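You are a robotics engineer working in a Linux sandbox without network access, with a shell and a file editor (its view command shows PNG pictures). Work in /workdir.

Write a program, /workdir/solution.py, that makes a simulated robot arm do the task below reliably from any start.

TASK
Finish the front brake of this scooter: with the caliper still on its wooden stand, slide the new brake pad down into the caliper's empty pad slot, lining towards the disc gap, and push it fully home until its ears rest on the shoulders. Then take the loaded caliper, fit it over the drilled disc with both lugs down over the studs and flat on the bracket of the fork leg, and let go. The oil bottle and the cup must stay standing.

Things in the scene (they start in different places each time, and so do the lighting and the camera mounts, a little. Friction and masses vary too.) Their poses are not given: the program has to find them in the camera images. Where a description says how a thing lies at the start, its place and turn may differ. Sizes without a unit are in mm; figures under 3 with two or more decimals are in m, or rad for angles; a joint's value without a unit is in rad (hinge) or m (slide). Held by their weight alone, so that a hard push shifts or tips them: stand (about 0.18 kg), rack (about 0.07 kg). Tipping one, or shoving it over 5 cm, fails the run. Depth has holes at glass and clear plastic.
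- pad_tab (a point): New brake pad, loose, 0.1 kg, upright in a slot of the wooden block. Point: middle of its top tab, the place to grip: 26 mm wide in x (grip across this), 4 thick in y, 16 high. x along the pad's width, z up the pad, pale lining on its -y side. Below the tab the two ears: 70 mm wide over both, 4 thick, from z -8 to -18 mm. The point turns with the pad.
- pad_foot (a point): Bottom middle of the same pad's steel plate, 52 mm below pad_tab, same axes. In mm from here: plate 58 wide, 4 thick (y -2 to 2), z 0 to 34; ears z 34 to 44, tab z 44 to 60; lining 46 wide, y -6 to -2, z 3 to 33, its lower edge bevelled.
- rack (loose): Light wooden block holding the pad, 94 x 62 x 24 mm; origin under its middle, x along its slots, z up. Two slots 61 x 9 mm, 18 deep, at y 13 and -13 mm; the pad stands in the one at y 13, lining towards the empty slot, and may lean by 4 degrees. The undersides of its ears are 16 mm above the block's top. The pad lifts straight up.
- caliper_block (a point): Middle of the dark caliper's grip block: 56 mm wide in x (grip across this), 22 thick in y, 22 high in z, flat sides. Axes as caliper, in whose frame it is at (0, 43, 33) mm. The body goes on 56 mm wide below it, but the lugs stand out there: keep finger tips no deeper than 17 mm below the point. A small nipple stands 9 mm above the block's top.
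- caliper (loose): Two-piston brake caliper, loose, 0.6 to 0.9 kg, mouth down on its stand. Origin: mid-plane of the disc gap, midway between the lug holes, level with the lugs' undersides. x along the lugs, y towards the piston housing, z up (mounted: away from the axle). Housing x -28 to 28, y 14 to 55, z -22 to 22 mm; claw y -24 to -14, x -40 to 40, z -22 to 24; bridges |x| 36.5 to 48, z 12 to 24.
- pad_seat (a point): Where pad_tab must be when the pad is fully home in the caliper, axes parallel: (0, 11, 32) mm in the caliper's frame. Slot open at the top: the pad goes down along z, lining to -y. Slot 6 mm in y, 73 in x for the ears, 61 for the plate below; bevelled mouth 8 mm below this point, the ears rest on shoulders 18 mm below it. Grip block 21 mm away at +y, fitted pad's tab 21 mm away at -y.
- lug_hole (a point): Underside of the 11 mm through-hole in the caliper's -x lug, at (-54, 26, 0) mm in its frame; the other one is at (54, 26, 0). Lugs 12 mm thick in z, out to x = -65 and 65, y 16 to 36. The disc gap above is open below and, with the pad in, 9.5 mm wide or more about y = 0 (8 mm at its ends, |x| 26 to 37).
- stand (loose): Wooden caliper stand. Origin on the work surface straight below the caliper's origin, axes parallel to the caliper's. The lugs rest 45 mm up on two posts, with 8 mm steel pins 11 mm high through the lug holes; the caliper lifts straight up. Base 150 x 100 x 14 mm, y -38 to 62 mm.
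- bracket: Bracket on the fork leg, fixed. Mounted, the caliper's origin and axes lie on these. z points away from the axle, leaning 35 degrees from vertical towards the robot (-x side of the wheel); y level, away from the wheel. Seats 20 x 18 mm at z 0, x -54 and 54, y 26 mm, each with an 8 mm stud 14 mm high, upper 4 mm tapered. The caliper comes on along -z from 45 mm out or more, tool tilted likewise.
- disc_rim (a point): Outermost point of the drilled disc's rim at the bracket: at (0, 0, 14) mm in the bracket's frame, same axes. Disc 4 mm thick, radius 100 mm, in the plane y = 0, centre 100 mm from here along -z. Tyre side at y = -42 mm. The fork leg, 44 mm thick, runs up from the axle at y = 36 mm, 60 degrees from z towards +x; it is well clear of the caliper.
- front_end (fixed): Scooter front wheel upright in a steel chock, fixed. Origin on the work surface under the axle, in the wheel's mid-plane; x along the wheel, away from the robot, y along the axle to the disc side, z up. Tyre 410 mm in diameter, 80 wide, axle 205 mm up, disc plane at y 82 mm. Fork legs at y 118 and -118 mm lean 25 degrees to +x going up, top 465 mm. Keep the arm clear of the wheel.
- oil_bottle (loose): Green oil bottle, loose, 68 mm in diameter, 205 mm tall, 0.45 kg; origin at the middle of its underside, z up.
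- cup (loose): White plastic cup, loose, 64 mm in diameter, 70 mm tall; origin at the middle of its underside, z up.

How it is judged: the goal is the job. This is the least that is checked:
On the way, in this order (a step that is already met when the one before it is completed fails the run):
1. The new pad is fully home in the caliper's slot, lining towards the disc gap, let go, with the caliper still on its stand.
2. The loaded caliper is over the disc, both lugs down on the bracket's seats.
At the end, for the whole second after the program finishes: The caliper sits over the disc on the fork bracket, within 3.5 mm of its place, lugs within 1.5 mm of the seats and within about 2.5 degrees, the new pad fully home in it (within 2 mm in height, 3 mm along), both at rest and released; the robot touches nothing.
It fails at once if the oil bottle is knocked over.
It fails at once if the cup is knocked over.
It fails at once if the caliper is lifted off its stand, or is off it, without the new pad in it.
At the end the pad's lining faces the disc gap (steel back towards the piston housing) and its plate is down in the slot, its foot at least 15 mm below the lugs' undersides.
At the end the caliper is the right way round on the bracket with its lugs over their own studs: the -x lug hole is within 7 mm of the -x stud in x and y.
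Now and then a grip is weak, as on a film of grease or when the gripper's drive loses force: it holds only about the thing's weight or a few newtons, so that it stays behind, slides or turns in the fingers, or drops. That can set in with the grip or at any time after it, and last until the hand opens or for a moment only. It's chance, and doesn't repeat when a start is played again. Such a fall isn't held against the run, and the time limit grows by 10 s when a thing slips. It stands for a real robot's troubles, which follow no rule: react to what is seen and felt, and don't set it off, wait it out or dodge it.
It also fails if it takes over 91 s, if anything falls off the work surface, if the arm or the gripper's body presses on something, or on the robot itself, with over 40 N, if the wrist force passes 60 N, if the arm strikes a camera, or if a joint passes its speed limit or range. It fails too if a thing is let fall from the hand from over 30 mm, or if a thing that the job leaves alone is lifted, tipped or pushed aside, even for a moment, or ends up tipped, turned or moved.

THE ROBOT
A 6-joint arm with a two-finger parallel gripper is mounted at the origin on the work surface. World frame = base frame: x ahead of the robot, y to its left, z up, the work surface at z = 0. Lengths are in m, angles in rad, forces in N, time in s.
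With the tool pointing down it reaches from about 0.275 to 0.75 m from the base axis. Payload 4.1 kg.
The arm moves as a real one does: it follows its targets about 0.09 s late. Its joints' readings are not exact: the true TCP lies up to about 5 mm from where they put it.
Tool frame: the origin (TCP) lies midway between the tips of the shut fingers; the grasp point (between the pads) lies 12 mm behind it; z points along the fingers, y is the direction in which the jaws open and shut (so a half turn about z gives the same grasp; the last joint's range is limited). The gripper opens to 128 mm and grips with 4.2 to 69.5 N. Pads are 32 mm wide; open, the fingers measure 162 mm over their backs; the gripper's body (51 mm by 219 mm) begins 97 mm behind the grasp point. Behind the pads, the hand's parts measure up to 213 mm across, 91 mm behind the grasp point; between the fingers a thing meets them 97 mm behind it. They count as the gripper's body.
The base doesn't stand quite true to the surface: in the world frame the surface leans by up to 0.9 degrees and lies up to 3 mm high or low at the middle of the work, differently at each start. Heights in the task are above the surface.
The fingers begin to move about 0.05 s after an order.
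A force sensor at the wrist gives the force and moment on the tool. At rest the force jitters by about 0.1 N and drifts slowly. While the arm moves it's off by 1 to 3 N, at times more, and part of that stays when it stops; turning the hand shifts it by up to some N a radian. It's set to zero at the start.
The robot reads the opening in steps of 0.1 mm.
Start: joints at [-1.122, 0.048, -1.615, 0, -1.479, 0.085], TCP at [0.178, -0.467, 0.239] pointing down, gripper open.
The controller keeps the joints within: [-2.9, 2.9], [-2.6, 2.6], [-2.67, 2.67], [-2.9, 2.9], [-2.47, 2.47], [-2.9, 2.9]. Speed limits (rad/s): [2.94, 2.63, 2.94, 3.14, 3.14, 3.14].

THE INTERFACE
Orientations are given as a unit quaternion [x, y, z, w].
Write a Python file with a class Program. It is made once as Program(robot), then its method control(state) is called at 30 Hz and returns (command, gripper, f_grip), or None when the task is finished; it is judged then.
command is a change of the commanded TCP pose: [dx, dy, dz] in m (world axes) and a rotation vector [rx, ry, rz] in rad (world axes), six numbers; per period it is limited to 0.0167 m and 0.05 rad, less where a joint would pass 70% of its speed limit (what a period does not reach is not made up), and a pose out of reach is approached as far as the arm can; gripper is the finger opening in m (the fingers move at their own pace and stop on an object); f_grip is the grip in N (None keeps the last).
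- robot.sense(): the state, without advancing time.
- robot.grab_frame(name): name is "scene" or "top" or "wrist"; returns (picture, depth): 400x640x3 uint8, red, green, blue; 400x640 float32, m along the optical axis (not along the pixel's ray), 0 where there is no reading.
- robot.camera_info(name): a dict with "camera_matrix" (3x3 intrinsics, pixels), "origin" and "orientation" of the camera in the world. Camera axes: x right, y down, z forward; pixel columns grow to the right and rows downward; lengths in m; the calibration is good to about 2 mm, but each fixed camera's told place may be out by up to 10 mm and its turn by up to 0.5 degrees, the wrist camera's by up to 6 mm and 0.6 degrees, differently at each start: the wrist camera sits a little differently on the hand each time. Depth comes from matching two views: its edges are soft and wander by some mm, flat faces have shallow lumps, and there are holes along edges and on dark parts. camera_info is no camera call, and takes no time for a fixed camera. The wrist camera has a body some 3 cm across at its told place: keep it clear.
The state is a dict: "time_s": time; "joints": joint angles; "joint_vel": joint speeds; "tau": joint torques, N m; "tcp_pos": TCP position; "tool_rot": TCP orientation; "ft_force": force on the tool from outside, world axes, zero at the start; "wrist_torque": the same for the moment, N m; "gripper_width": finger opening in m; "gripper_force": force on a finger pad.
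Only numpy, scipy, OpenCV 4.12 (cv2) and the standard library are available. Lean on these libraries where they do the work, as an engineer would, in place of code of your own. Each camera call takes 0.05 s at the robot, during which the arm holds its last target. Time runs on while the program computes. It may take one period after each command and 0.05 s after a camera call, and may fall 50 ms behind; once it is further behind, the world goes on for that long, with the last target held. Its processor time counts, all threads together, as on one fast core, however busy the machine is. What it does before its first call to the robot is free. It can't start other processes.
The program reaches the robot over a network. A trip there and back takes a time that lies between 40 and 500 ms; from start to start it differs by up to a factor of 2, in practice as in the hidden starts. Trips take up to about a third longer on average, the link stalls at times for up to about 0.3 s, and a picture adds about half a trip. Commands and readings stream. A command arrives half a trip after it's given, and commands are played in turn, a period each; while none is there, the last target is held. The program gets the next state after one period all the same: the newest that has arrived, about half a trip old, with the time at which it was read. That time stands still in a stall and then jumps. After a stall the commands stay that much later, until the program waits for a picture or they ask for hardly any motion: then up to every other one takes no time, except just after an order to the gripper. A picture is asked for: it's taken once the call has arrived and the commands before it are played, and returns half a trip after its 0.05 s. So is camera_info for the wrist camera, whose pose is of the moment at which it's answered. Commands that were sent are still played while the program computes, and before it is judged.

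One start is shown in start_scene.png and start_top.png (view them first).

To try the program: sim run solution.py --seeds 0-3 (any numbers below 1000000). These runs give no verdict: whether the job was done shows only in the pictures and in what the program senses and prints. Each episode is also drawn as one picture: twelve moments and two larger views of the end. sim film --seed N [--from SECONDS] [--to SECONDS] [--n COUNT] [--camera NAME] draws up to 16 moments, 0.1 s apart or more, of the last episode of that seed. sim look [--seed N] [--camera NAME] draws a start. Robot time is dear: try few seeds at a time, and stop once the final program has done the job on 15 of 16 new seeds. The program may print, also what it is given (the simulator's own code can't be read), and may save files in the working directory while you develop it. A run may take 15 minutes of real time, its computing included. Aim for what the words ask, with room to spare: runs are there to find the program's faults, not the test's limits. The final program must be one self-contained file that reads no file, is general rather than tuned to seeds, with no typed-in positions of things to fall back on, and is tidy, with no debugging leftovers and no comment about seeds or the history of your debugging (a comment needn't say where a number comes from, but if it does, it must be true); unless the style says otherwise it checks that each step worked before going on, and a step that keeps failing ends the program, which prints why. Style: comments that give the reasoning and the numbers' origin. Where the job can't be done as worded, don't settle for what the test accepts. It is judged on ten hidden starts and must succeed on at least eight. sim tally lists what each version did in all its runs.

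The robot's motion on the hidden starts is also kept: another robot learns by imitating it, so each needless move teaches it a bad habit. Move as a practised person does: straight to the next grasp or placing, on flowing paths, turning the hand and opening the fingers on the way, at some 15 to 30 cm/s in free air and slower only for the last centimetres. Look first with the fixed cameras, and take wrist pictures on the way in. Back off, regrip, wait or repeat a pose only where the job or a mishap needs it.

View /workdir/start_scene.png

View /workdir/start_top.png

```bash
cd /workdir; ls -la; sim --help; sim run --help; sim film --help; sim look --help; nproc; python3 -V
```

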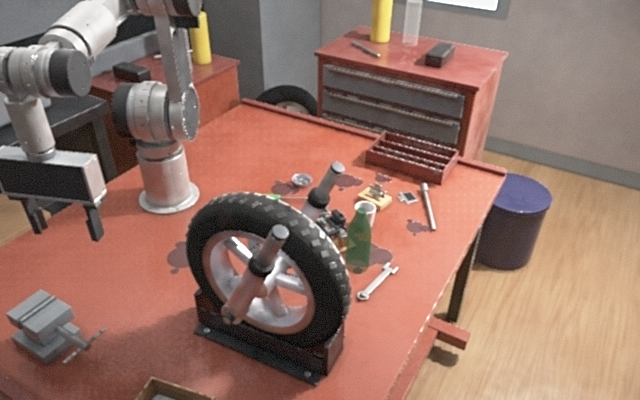

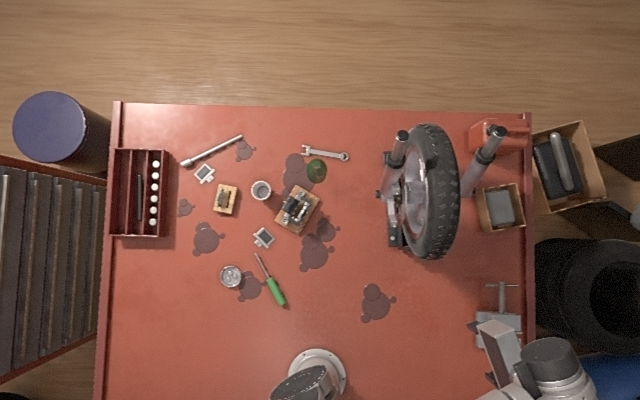

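```text
total 764
drwxr-xr-x  3 agent agent   4096 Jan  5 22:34 .
drwxr-xr-x 23 root  root    4096 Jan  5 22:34 ..
drwxr-xr-x  2 agent agent   4096 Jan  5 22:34 pics
-rw-r--r--  1 agent agent 402719 Jan  1  1970 start_scene.png
-rw-r--r--  1 agent agent 360742 Jan  1  1970 start_top.png
usage: sim [-h] {run,look,film,tally} ...

positional arguments:
  {run,look,film,tally}

options:
  -h, --help            show this help message and exit
usage: sim run [-h] [--seeds SEEDS] [--film] program

positional arguments:
  program

options:
  -h, --help     show this help message and exit
  --seeds SEEDS
  --film
usage: sim film [-h] [--seed SEED] [--from START] [--to STOP] [--n N]
                [--camera CAMERA]

options:
  -h, --help       show this help message and exit
  --seed SEED
  --from START
  --to STOP
  --n N
  --camera CAMERA
usage: sim look [-h] [--seed SEED] [--camera CAMERA]

options:
  -h, --help       show this help message and exit
  --seed SEED
  --camera CAMERA
4
Python 3.13.15
```

```bash
cd /workdir; mkdir -p d; cat > probe.py <<'E'
import numpy as np, pickle, time, os
class Program:
    def __init__(s, r):
        s.r=r
    def control(s, st):
        r=s.r; out={'st':st}
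        for n in ('top','scene','wrist'):
            t=r.sense()['time_s']
            out[n]=(*r.grab_frame(n), r.camera_info(n))
            print(n, t, r.sense()['time_s'], out[n][2])
        print(st)
        k=len([f for f in os.listdir('d') if f.startswith('start')])
        fn='d/start_%d.pkl'%int(abs(out['top'][2]['origin'][0])*1e7)
        print(fn)
        pickle.dump(out,open(fn,'wb'))
        return None
E
time sim run probe.py --seeds 0-5; ls -la d pics
```

```text
seed 0: ran (3.06 s)
  peaks (forces smoothed over 0.04 s; joint_speed as a share of its limit): {'wrist_N': 0.02, 'joint_speed': 0.0}
  printed:
    top 0.0 0.3333 {'camera_matrix': array([[377.32792403,   0.        , 318.990789  ],
           [  0.        , 377.32792403, 202.56710268],
           [  0.        ,   0.        ,   1.        ]]), 'origin': array([ 0.51942307, -0.00760336,  1.32134538]), 'orientation': array([-0.70305264,  0.71040778, -0.02050503,  0.02484571])}
    scene 0.3333 0.8 {'camera_matrix': array([[512.24317582,   0.        , 318.92864857],
           [  0.        , 512.24317582, 200.75116103],
           [  0.        ,   0.        ,   1.        ]]), 'origin': array([ 1.1539293 , -0.98486093,  1.02960855]), 'orientation': array([ 0.86111544,  0.23270391, -0.11561204, -0.43699306])}
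    wrist 0.8 1.5917 {'camera_matrix': array([[325.19614769,   0.        , 320.20327953],
           [  0.        , 325.19614769, 200.18253668],
           [  0.        ,   0.        ,   1.        ]]), 'origin': array([ 0.18610989, -0.53859533,  0.4300931 ]), 'orientation': array([-0.17957441,  0.9769383 ,  0.11344637, -0.02178328])}
    {'time_s': 0.0, 'joints': array([-1.12210065e+00,  4.85664562e-02, -1.61560140e+00,  8.37040626e-05,
           -1.47894252e+00,  8.48902832e-02]), 'joint_vel': array([ 8.10588938e-04, -4.63602166e-04, -1.63805696e-03, -7.57495364e-04,
           -1.24482442e-03, -4.51640209e-05]), 'tau': array([-1.21207448e-01, -3.20808537e+01,  3.03104330e+01, -1.46197733e+00,
            3.85402110e-02,  2.36022679e-02]), 'tcp_pos': array([ 0.17768436, -0.46677537,  0.23778372]), 'tool_rot': array([ 8.23354453e-01, -5.67526975e-01, -6.38422383e-04, -4.12336550e-04]), 'ft_force': array([0., 0., 0.]), 'wrist_torque': array([-5.63190715e-05, -7.92427328e-04,  4.79347532e-04]), 'gripper_force': 0.0, 'gripper_width': 0.12852}
    d/start_5194230.pkl
seed 1: ran (3.03 s)
  peaks (forces smoothed over 0.04 s; joint_speed as a share of its limit): {'wrist_N': 0.02, 'joint_speed': 0.0}
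  printed:
    top 0.0 0.325 {'camera_matrix': array([[377.32792403,   0.        , 318.990789  ],
           [  0.        , 377.32792403, 202.56710268],
           [  0.        ,   0.        ,   1.        ]]), 'origin': array([0.51324033, 0.01661088, 1.3374896 ]), 'orientation': array([-0.699595  ,  0.71385863, -0.02092181,  0.02312936])}
    scene 0.325 0.775 {'camera_matrix': array([[512.24317582,   0.        , 318.92864857],
           [  0.        , 512.24317582, 200.75116103],
           [  0.        ,   0.        ,   1.        ]]), 'origin': array([ 1.17046794, -0.99566286,  0.98663169]), 'orientation': array([ 0.8561854 ,  0.2282559 , -0.12073687, -0.44751359])}
    wrist 0.775 1.575 {'camera_matrix': array([[325.19614769,   0.        , 320.20327953],
           [  0.        , 325.19614769, 200.18253668],
           [  0.        ,   0.        ,   1.        ]]), 'origin': array([ 0.18609008, -0.53855734,  0.43030648]), 'orientation': array([-0.17957552,  0.97696034,  0.11326365, -0.02173636])}
    {'time_s': 0.0, 'joints': array([-1.12210527e+00,  4.81891115e-02, -1.61560766e+00,  7.23010851e-05,
           -1.47894341e+00,  8.49022840e-02]), 'joint_vel': array([-7.09076547e-05,  3.62742026e-04, -6.89192861e-04,  6.71789867e-05,
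            1.18272918e-03,  1.83986124e-03]), 'tau': array([  0.40394402, -36.39021631,  30.3211862 ,  -1.3846892 ,
             0.08909639,   0.05489168]), 'tcp_pos': array([ 0.17768983, -0.46680247,  0.23796918]), 'tool_rot': array([ 8.23350141e-01, -5.67533449e-01, -4.80482315e-04, -3.15660123e-04]), 'ft_force': array([0., 0., 0.]), 'wrist_torque': array([0.00918468, 0.00612277, 0.00346089]), 'gripper_force': 0.0, 'gripper_width': 0.12852}
    d/start_5132403.pkl
seed 2: ran (3.76 s)
  peaks (forces smoothed over 0.04 s; joint_speed as a share of its limit): {'wrist_N': 0.03, 'joint_speed': 0.0}
  printed:
    top 0.0 0.4583 {'camera_matrix': array([[377.32792403,   0.        , 318.990789  ],
           [  0.        , 377.32792403, 202.56710268],
           [  0.        ,   0.        ,   1.        ]]), 'origin': array([0.50801136, 0.01654477, 1.34576439]), 'orientation': array([ 0.71168224, -0.7014811 ,  0.03119543, -0.02143613])}
    scene 0.4583 1.1417 {'camera_matrix': array([[512.24317582,   0.        , 318.92864857],
           [  0.        , 512.24317582, 200.75116103],
           [  0.        ,   0.        ,   1.        ]]), 'origin': array([ 1.16900363, -0.97738841,  1.00787755]), 'orientation': array([ 0.86225137,  0.22880146, -0.12220993, -0.43501403])}
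    wrist 1.1417 2.25 {'camera_matrix': array([[325.19614769,   0.        , 320.20327953],
           [  0.        , 325.19614769, 200.18253668],
           [  0.        ,   0.        ,   1.        ]]), 'origin': array([ 0.18609545, -0.53855533,  0.43030571]), 'orientation': array([-0.17958099,  0.9769592 ,  0.11326547, -0.02173309])}
    {'time_s': 0.0, 'joints': array([-1.12208821e+00,  4.81891382e-02, -1.61560550e+00,  8.49922382e-05,
           -1.47894910e+00,  8.49057372e-02]), 'joint_vel': array([-0.00059655, -0.00071466,  0.00070596, -0.00026219,  0.00085608,
           -0.00140537]), 'tau': array([ -0.23972978, -36.28356672,  30.31566763,  -1.47934746,
             0.04438167,  -0.04244401]), 'tcp_pos': array([ 0.17770173, -0.46679601,  0.23796945]), 'tool_rot': array([ 8.23353669e-01, -5.67528328e-01, -4.78897642e-04, -3.22024027e-04]), 'ft_force': array([0., 0., 0.]), 'wrist_torque': array([-0.000141  ,  0.00133433,  0.00100621]), 'gripper_force': 0.0, 'gripper_width': 0.12852}
    d/start_5080113.pkl
seed 3: ran (2.92 s)
  peaks (forces smoothed over 0.04 s; joint_speed as a share of its limit): {'wrist_N': 0.06, 'joint_speed': 0.0}
  printed:
    top 0.0 0.325 {'camera_matrix': array([[377.32792403,   0.        , 318.990789  ],
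           [  0.        , 377.32792403, 202.56710268],
           [  0.        ,   0.        ,   1.        ]]), 'origin': array([0.50410519, 0.00819758, 1.34311021]), 'orientation': array([ 0.71505135, -0.69850999,  0.01532583, -0.0234624 ])}
    scene 0.325 0.7667 {'camera_matrix': array([[512.24317582,   0.        , 318.92864857],
           [  0.        , 512.24317582, 200.75116103],
           [  0.        ,   0.        ,   1.        ]]), 'origin': array([ 1.15702375, -0.98579036,  1.02074039]), 'orientation': array([ 0.86316486,  0.23837224, -0.1128074 , -0.43058053])}
    wrist 0.7667 1.4833 {'camera_matrix': array([[325.19614769,   0.        , 320.20327953],
           [  0.        , 325.19614769, 200.18253668],
           [  0.        ,   0.        ,   1.        ]]), 'origin': array([ 0.1860962 , -0.53855787,  0.4303052 ]), 'orientation': array([-0.17958238,  0.97695912,  0.11326435, -0.02173106])}
    {'time_s': 0.0, 'joints': array([-1.12208967e+00,  4.81921439e-02, -1.61560780e+00,  8.80055372e-05,
           -1.47893371e+00,  8.48999643e-02]), 'joint_vel': array([-7.32788175e-04,  8.03266017e-04, -7.52054343e-06,  1.12502772e-03,
            3.58525879e-04, -7.49081982e-04]), 'tau': array([-4.65101661e-01, -3.68694943e+01,  3.02241034e+01, -1.44963587e+00,
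            2.46091669e-02, -8.47860635e-03]), 'tcp_pos': array([ 0.17770424, -0.46680013,  0.23796666]), 'tool_rot': array([ 8.23354817e-01, -5.67526668e-01, -4.73773212e-04, -3.20829210e-04]), 'ft_force': array([0., 0., 0.]), 'wrist_torque': array([-0.00723059,  0.00113251,  0.00551206]), 'gripper_force': 0.0, 'gripper_width': 0.12852}
    d/start_5041051.pkl
seed 4: ran (3.52 s)
  peaks (forces smoothed over 0.04 s; joint_speed as a share of its limit): {'wrist_N': 0.02, 'joint_speed': 0.0}
  printed:
    top 0.0 0.4583 {'camera_matrix': array([[377.32792403,   0.        , 318.990789  ],
           [  0.        , 377.32792403, 202.56710268],
           [  0.        ,   0.        ,   1.        ]]), 'origin': array([0.51031725, 0.00537484, 1.34199519]), 'orientation': array([ 0.7097734 , -0.70354133,  0.01980223, -0.02931199])}
    scene 0.4583 1.0 {'camera_matrix': array([[512.24317582,   0.        , 318.92864857],
           [  0.        , 512.24317582, 200.75116103],
           [  0.        ,   0.        ,   1.        ]]), 'origin': array([ 1.17836158, -0.95481114,  1.02213369]), 'orientation': array([ 0.85838475,  0.23392885, -0.13156563, -0.4371995 ])}
    wrist 1.0 2.025 {'camera_matrix': array([[325.19614769,   0.        , 320.20327953],
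           [  0.        , 325.19614769, 200.18253668],
           [  0.        ,   0.        ,   1.        ]]), 'origin': array([ 0.18609359, -0.53855575,  0.43030575]), 'orientation': array([-0.17957592,  0.97696031,  0.11326335, -0.02173592])}
    {'time_s': 0.0, 'joints': array([-1.12210332e+00,  4.81901290e-02, -1.61560536e+00,  8.03824958e-05,
           -1.47894131e+00,  8.48995561e-02]), 'joint_vel': array([-0.00012458,  0.00040098, -0.00028089, -0.00079292, -0.00095602,
            0.00041356]), 'tau': array([ 3.29440714e-01, -3.66371707e+01,  3.02543950e+01, -1.38186861e+00,
           -3.72197773e-02, -3.22574852e-02]), 'tcp_pos': array([ 0.17769438, -0.46680229,  0.2379693 ]), 'tool_rot': array([ 8.23351259e-01, -5.67531828e-01, -4.77016676e-04, -3.18315095e-04]), 'ft_force': array([0., 0., 0.]), 'wrist_torque': array([ 0.00128265, -0.00239898,  0.01122607]), 'gripper_force': 0.0, 'gripper_width': 0.12852}
    d/start_5103172.pkl
seed 5: ran (3.53 s)
  peaks (forces smoothed over 0.04 s; joint_speed as a share of its limit): {'wrist_N': 0.03, 'joint_speed': 0.0}
  printed:
    top 0.0 0.4917 {'camera_matrix': array([[377.32792403,   0.        , 318.990789  ],
           [  0.        , 377.32792403, 202.56710268],
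           [  0.        ,   0.        ,   1.        ]]), 'origin': array([0.50902449, 0.00894774, 1.32636785]), 'orientation': array([-0.70013011,  0.71337885, -0.02312832,  0.01932682])}
    scene 0.4917 1.1 {'camera_matrix': array([[512.24317582,   0.        , 318.92864857],
           [  0.        , 512.24317582, 200.75116103],
           [  0.        ,   0.        ,   1.        ]]), 'origin': array([ 1.16217382, -0.99895784,  1.00559573]), 'orientation': array([ 0.85697851,  0.23744272, -0.11110014, -0.44369534])}
    wrist 1.1 2.05 {'camera_matrix': array([[325.19614769,   0.        , 320.20327953],
           [  0.        , 325.19614769, 200.18253668],
           [  0.        ,   0.        ,   1.        ]]), 'origin': array([ 0.18609166, -0.53855648,  0.43030569]), 'orientation': array([-0.1795808 ,  0.97695898,  0.11326754, -0.02173388])}
    {'time_s': 0.0, 'joints': array([-1.12209247e+00,  4.81863905e-02, -1.61560865e+00,  7.70917574e-05,
           -1.47894412e+00,  8.48938937e-02]), 'joint_vel': array([ 3.85571455e-04,  1.53951856e-03, -8.16915774e-04, -1.21320995e-03,
           -1.16501539e-04, -6.91626454e-06]), 'tau': array([-2.25484530e-01, -3.62827813e+01,  3.02673010e+01, -1.42232063e+00,
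           -8.66064182e-03,  2.74707560e-02]), 'tcp_pos': array([ 0.17769729, -0.46679889,  0.23796978]), 'tool_rot': array([ 8.23356029e-01, -5.67524906e-01, -4.78854820e-04, -3.17476052e-04]), 'ft_force': array([0., 0., 0.]), 'wrist_torque': array([-0.01080386, -0.00379984, -0.00092172]), 'gripper_force': 0.0, 'gripper_width': 0.12852}
    d/start_5090244.pkl
6 run
d:
total 31520
drwxr-xr-x 2 agent agent    4096 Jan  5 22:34 .
drwxr-xr-x 4 agent agent    4096 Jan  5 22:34 ..
-rw-r--r-- 1 agent agent 5377834 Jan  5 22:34 start_5041051.pkl
-rw-r--r-- 1 agent agent 5377834 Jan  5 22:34 start_5080113.pkl
-rw-r--r-- 1 agent agent 5377834 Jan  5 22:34 start_5090244.pkl
-rw-r--r-- 1 agent agent 5377834 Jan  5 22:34 start_5103172.pkl
-rw-r--r-- 1 agent agent 5377834 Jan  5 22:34 start_5132403.pkl
-rw-r--r-- 1 agent agent 5377834 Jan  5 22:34 start_5194230.pkl

pics:
total 8
drwxr-xr-x 2 agent agent 4096 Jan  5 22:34 .
drwxr-xr-x 4 agent agent 4096 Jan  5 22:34 ..

real	0m12.648s
user	0m0.031s
sys	0m0.005s
```

```bash
cd /workdir/d; i=0; for k in 5194230 5132403 5080113 5041051 5103172 5090244; do mv start_$k.pkl s$i.pkl; i=$((i+1)); done; cd ..
cat > u.py <<'E'
import numpy as np, cv2, pickle
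from scipy.spatial.transform import Rotation as R
def cloud(d,ci):
    K=ci['camera_matrix']; v,u=np.mgrid[:400,:640]
    P=np.stack([(u-K[0,2])/K[0,0]*d,(v-K[1,2])/K[1,1]*d,d],-1)
    return P@R.from_quat(ci['orientation']).as_matrix().T+ci['origin']
def cm(z,lo,hi,valid):
    h=cv2.applyColorMap(np.clip((z-lo)/(hi-lo)*255,0,255).astype(np.uint8),cv2.COLORMAP_TURBO); h[~valid]=0; return h
E
python3 -c "
from u import *
rows=[];sc=[]
for i in range(6):
    o=pickle.load(open(f'd/s{i}.pkl','rb')); im,d,ci=o['top']; P=cloud(d,ci)
    s=np.s_[90:330,140:520]
    rows.append(np.hstack([im[s],cm(P[...,2],-.02,.12,d>0)[s],cm(P[...,2],0,.48,d>0)[s]])); sc.append(o['scene'][0])
    rows[-1][:,:380]=rows[-1][:,:380,::-1].copy()
cv2.imwrite('a.png',cv2.resize(np.vstack(rows[:3]),None,fx=1.7,fy=1.7));cv2.imwrite('b.png',cv2.resize(np.vstack(rows[3:]),None,fx=1.7,fy=1.7))
sc[0]=o['wrist'][0]
cv2.imwrite('c.png',np.vstack([np.hstack(sc[:3]),np.hstack(sc[3:])])[...,::-1])
"
```

View /workdir/a.png

View /workdir/b.png

View /workdir/c.png

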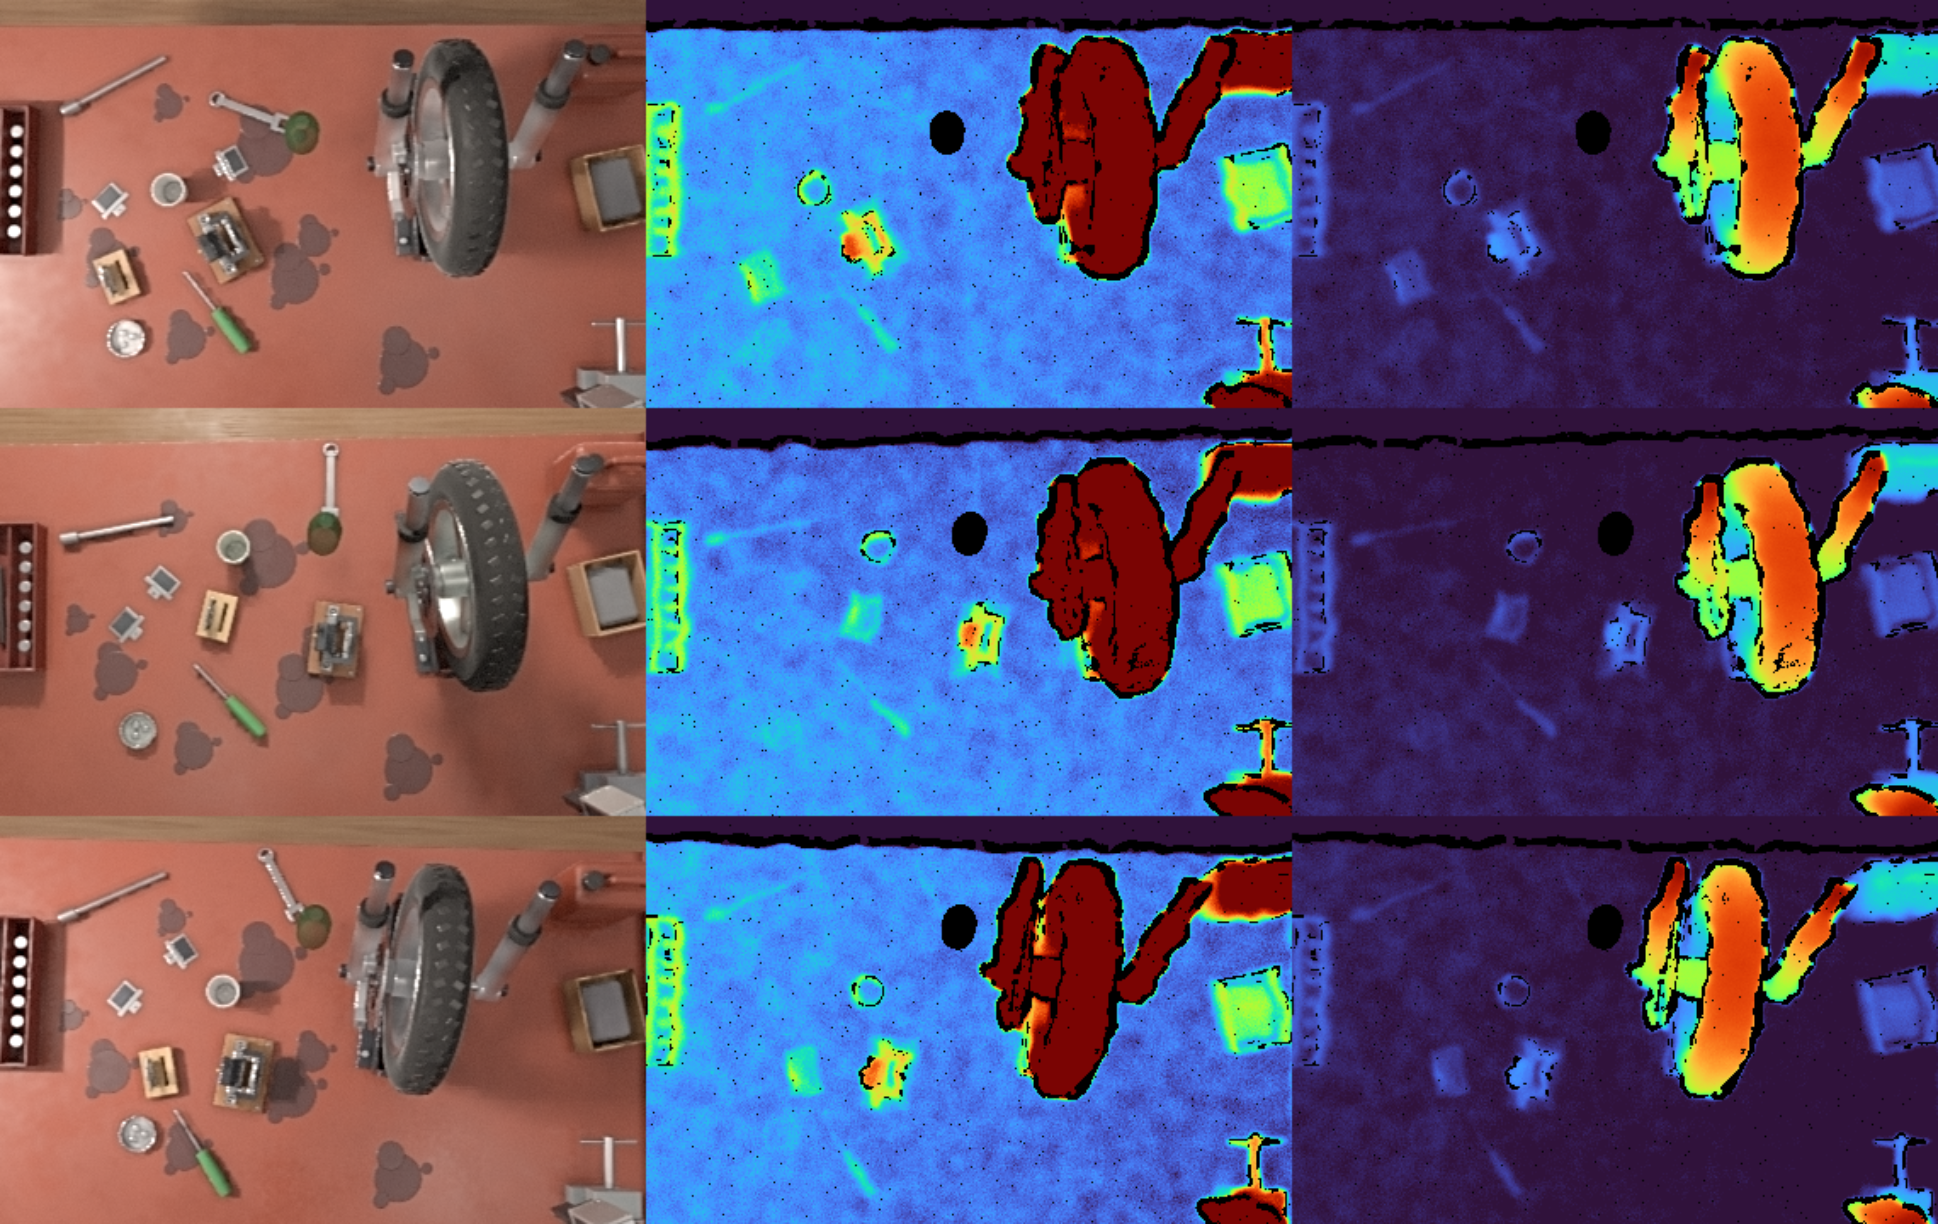

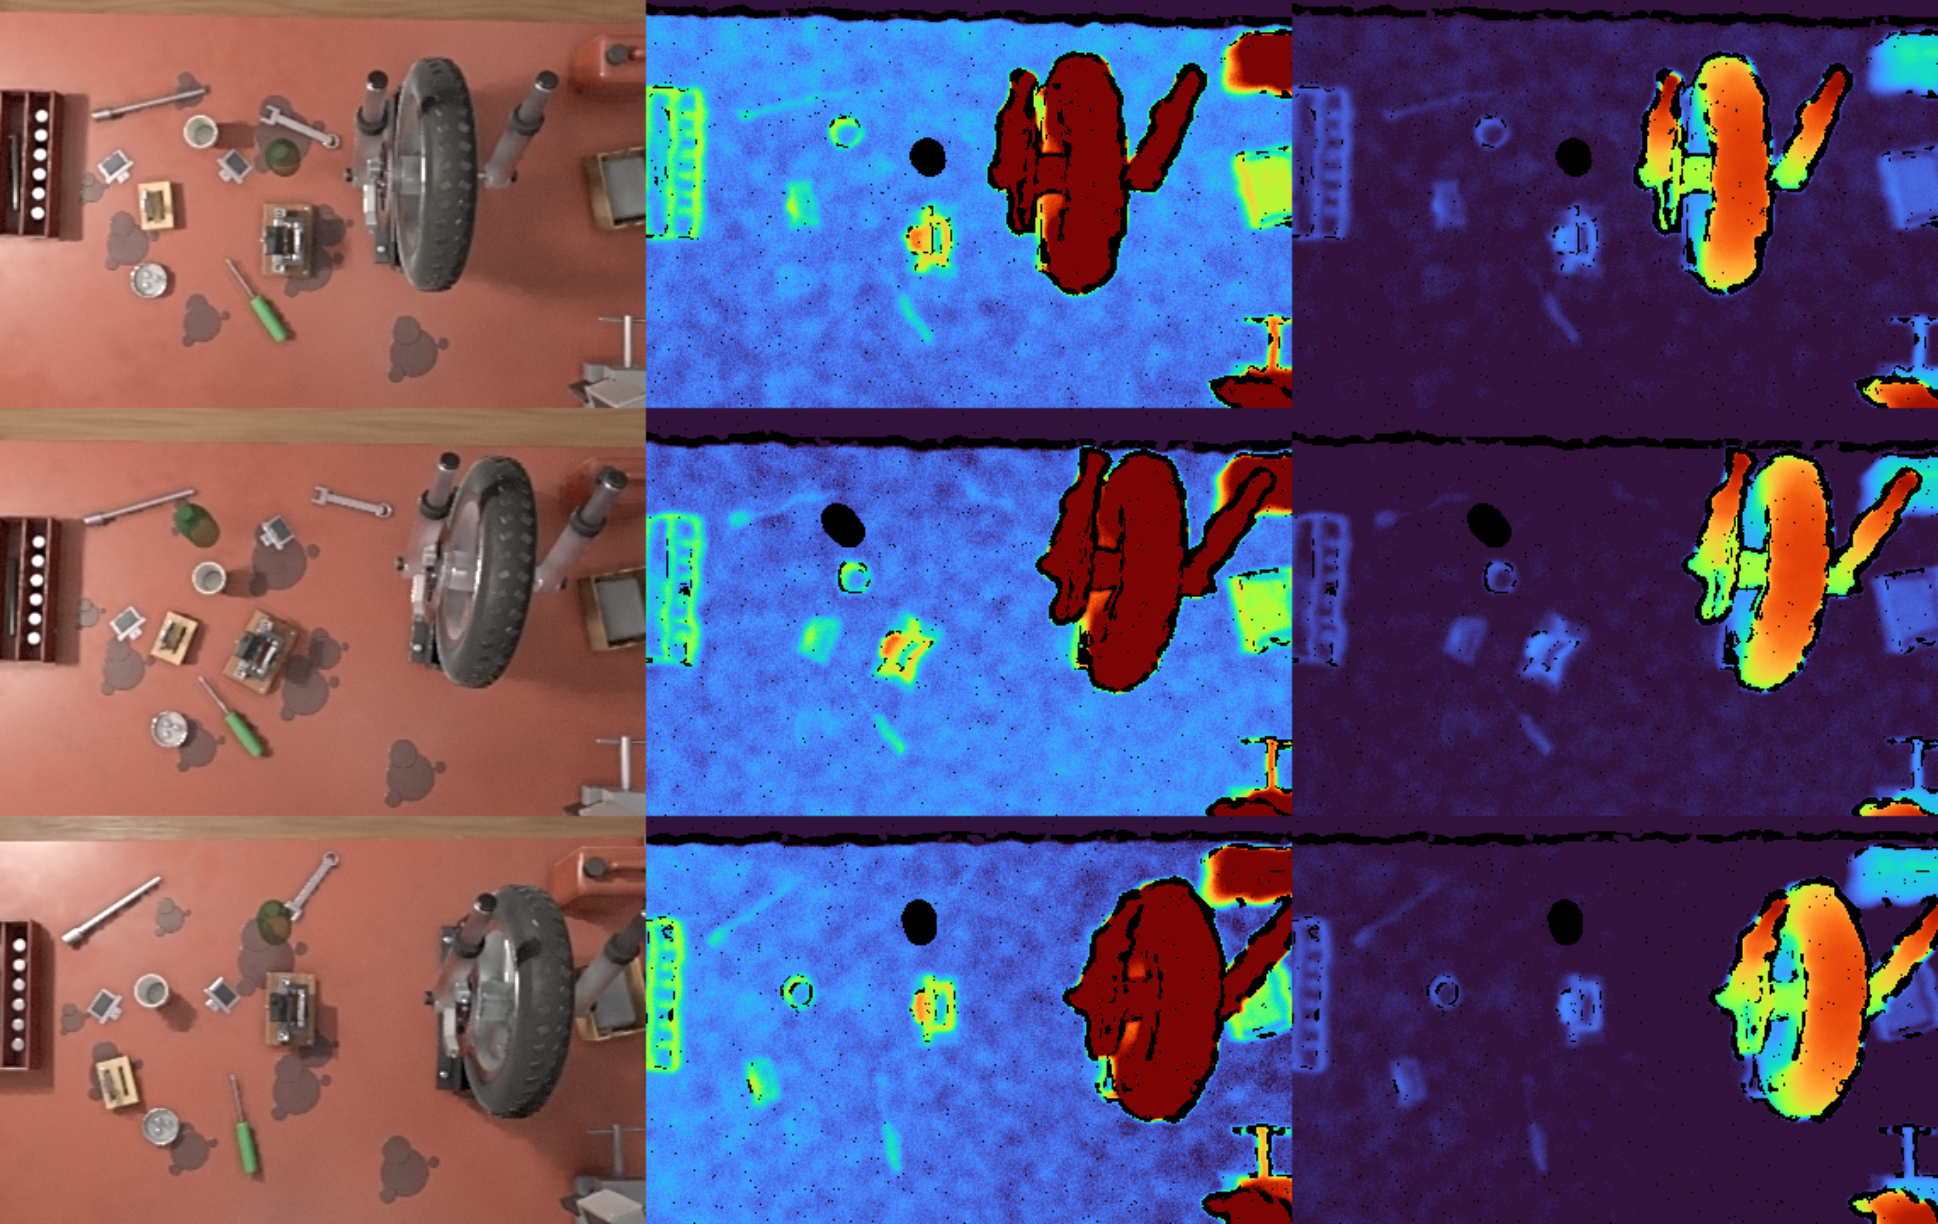

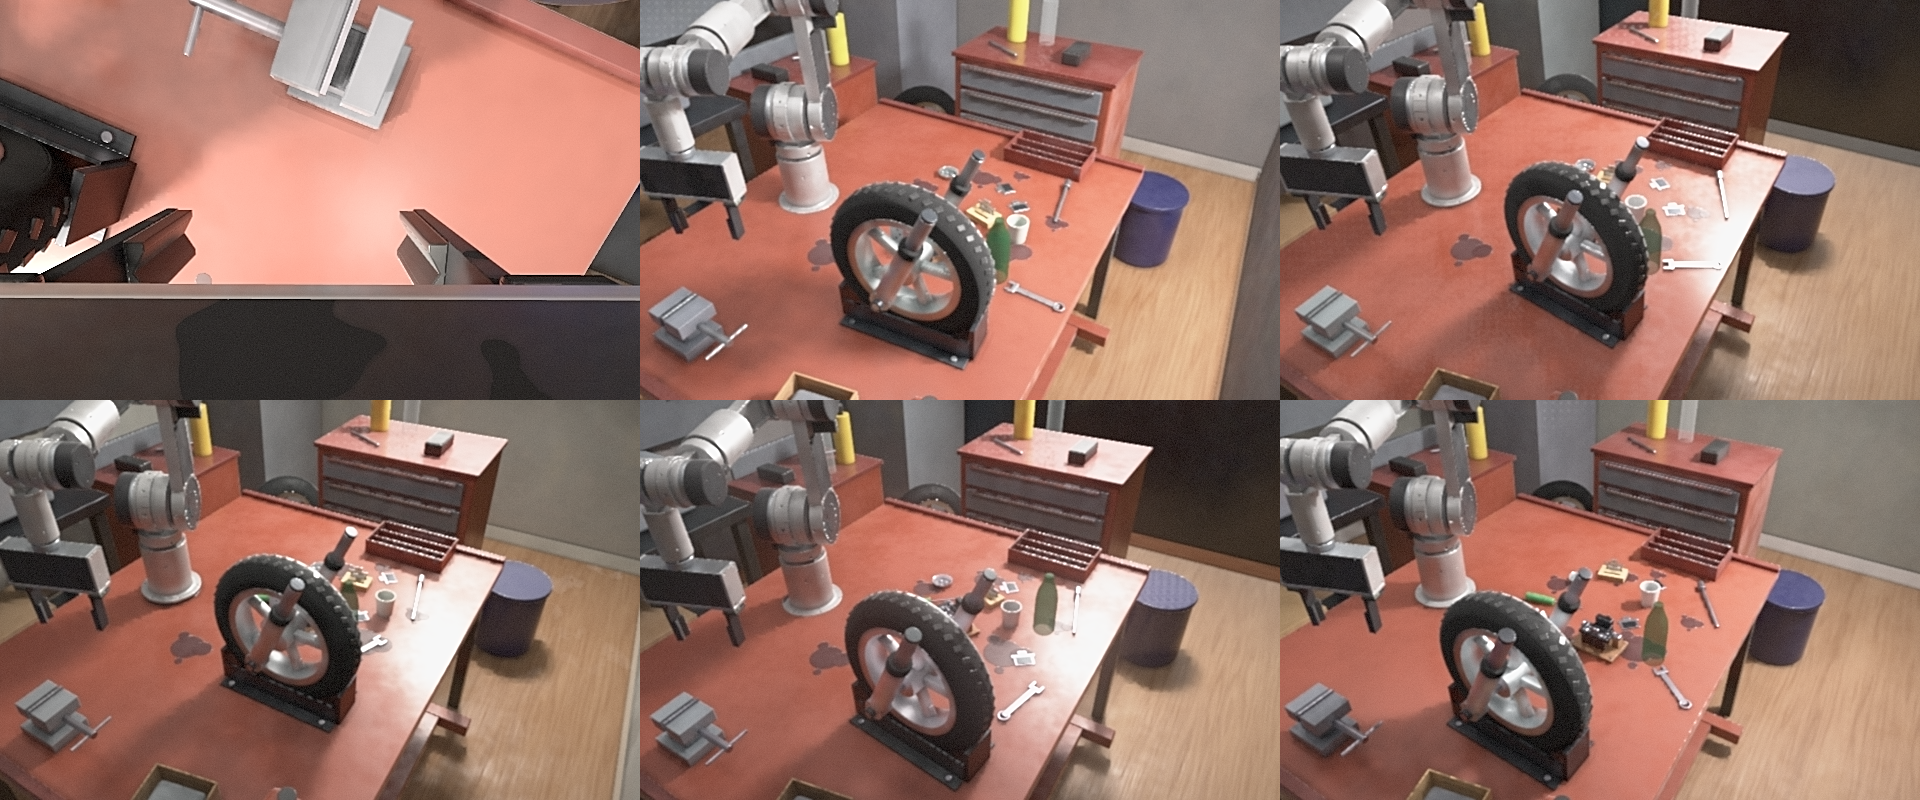

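```bash
cd /workdir; cat > t1.py <<'E'
from u import *
np.set_printoptions(precision=4,suppress=True)
rows=[]
for i in range(6):
    o=pickle.load(open(f'd/s{i}.pkl','rb')); im,d,ci=o['top']; P=cloud(d,ci)
    st=o['st']; w=o['wrist'][2]; Rt=R.from_quat(st['tool_rot'])
    print(Rt.inv().apply(w['origin']-st['tcp_pos']), (Rt.inv()*R.from_quat(w['orientation'])).as_matrix().round(3).tolist())
    m=(d>0)&(abs(P[...,2])<.03)&(P[...,0]>.2)&(P[...,0]<.78)&(abs(P[...,1])<.5)
    Q=P[m]
    for k in range(4):
        A=np.c_[Q[:,:2],np.ones(len(Q))]; c=np.linalg.lstsq(A,Q[:,2],rcond=None)[0]; r=Q[:,2]-A@c; Q=Q[abs(r)<2.5*r.std()]
    print(c,r.std())
    h=P[...,2]-P[...,:2]@c[:2]-c[2]
    H=np.zeros((350,600),np.float32); C=np.zeros((350,600,3),np.uint8)
    m=(d>0)&(h>-.02); Q=P[m]; hh=h[m]; cc=im[m]; od=np.argsort(hh)
    for q,z,k in zip(Q[od],hh[od],cc[od]):
        a=int((.85-q[0])/.002); b=int((.6-q[1])/.002)
        if 0<=a<349 and 0<=b<599: H[a:a+2,b:b+2]=z; C[a:a+2,b:b+2]=k[::-1]
    for x in range(25,350,50): C[x]=255
    for x in range(0,600,50): C[:,x]=255
    rows.append(C)
cv2.imwrite('a.png',np.vstack([np.hstack(rows[:3]),np.hstack(rows[3:])]))
E
python3 t1.py
```

View /workdir/a.png

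```text
[ 0.0698  0.0177 -0.1924] [[-0.0, -0.974, -0.228], [1.0, -0.0, 0.002], [-0.002, -0.228, 0.974]]
[-0.0028  0.0113  0.0063] 0.0036828446681445516
[ 0.0698  0.0177 -0.1924] [[-0.0, -0.974, -0.228], [1.0, -0.0, 0.002], [-0.002, -0.228, 0.974]]
[-0.0162  0.0082  0.011 ] 0.003722768513879079
[ 0.0698  0.0177 -0.1924] [[-0.0, -0.974, -0.228], [1.0, -0.0, 0.002], [-0.002, -0.228, 0.974]]
[ 0.0066  0.0119 -0.001 ] 0.0036544282469857044
[ 0.0698  0.0177 -0.1924] [[-0.0, -0.974, -0.228], [1.0, -0.0, 0.002], [-0.002, -0.228, 0.974]]
[ 0.0158 -0.0027 -0.004 ] 0.003806404251282536
[ 0.0698  0.0177 -0.1924] [[-0.0, -0.974, -0.228], [1.0, -0.0, 0.002], [-0.002, -0.228, 0.974]]
[-0.0102 -0.0029  0.0071] 0.0035603431219772717
[ 0.0698  0.0177 -0.1924] [[-0.0, -0.974, -0.228], [1.0, -0.0, 0.002], [-0.002, -0.228, 0.974]]
[-0.0003  0.0143 -0.0011] 0.003672443067067897
```

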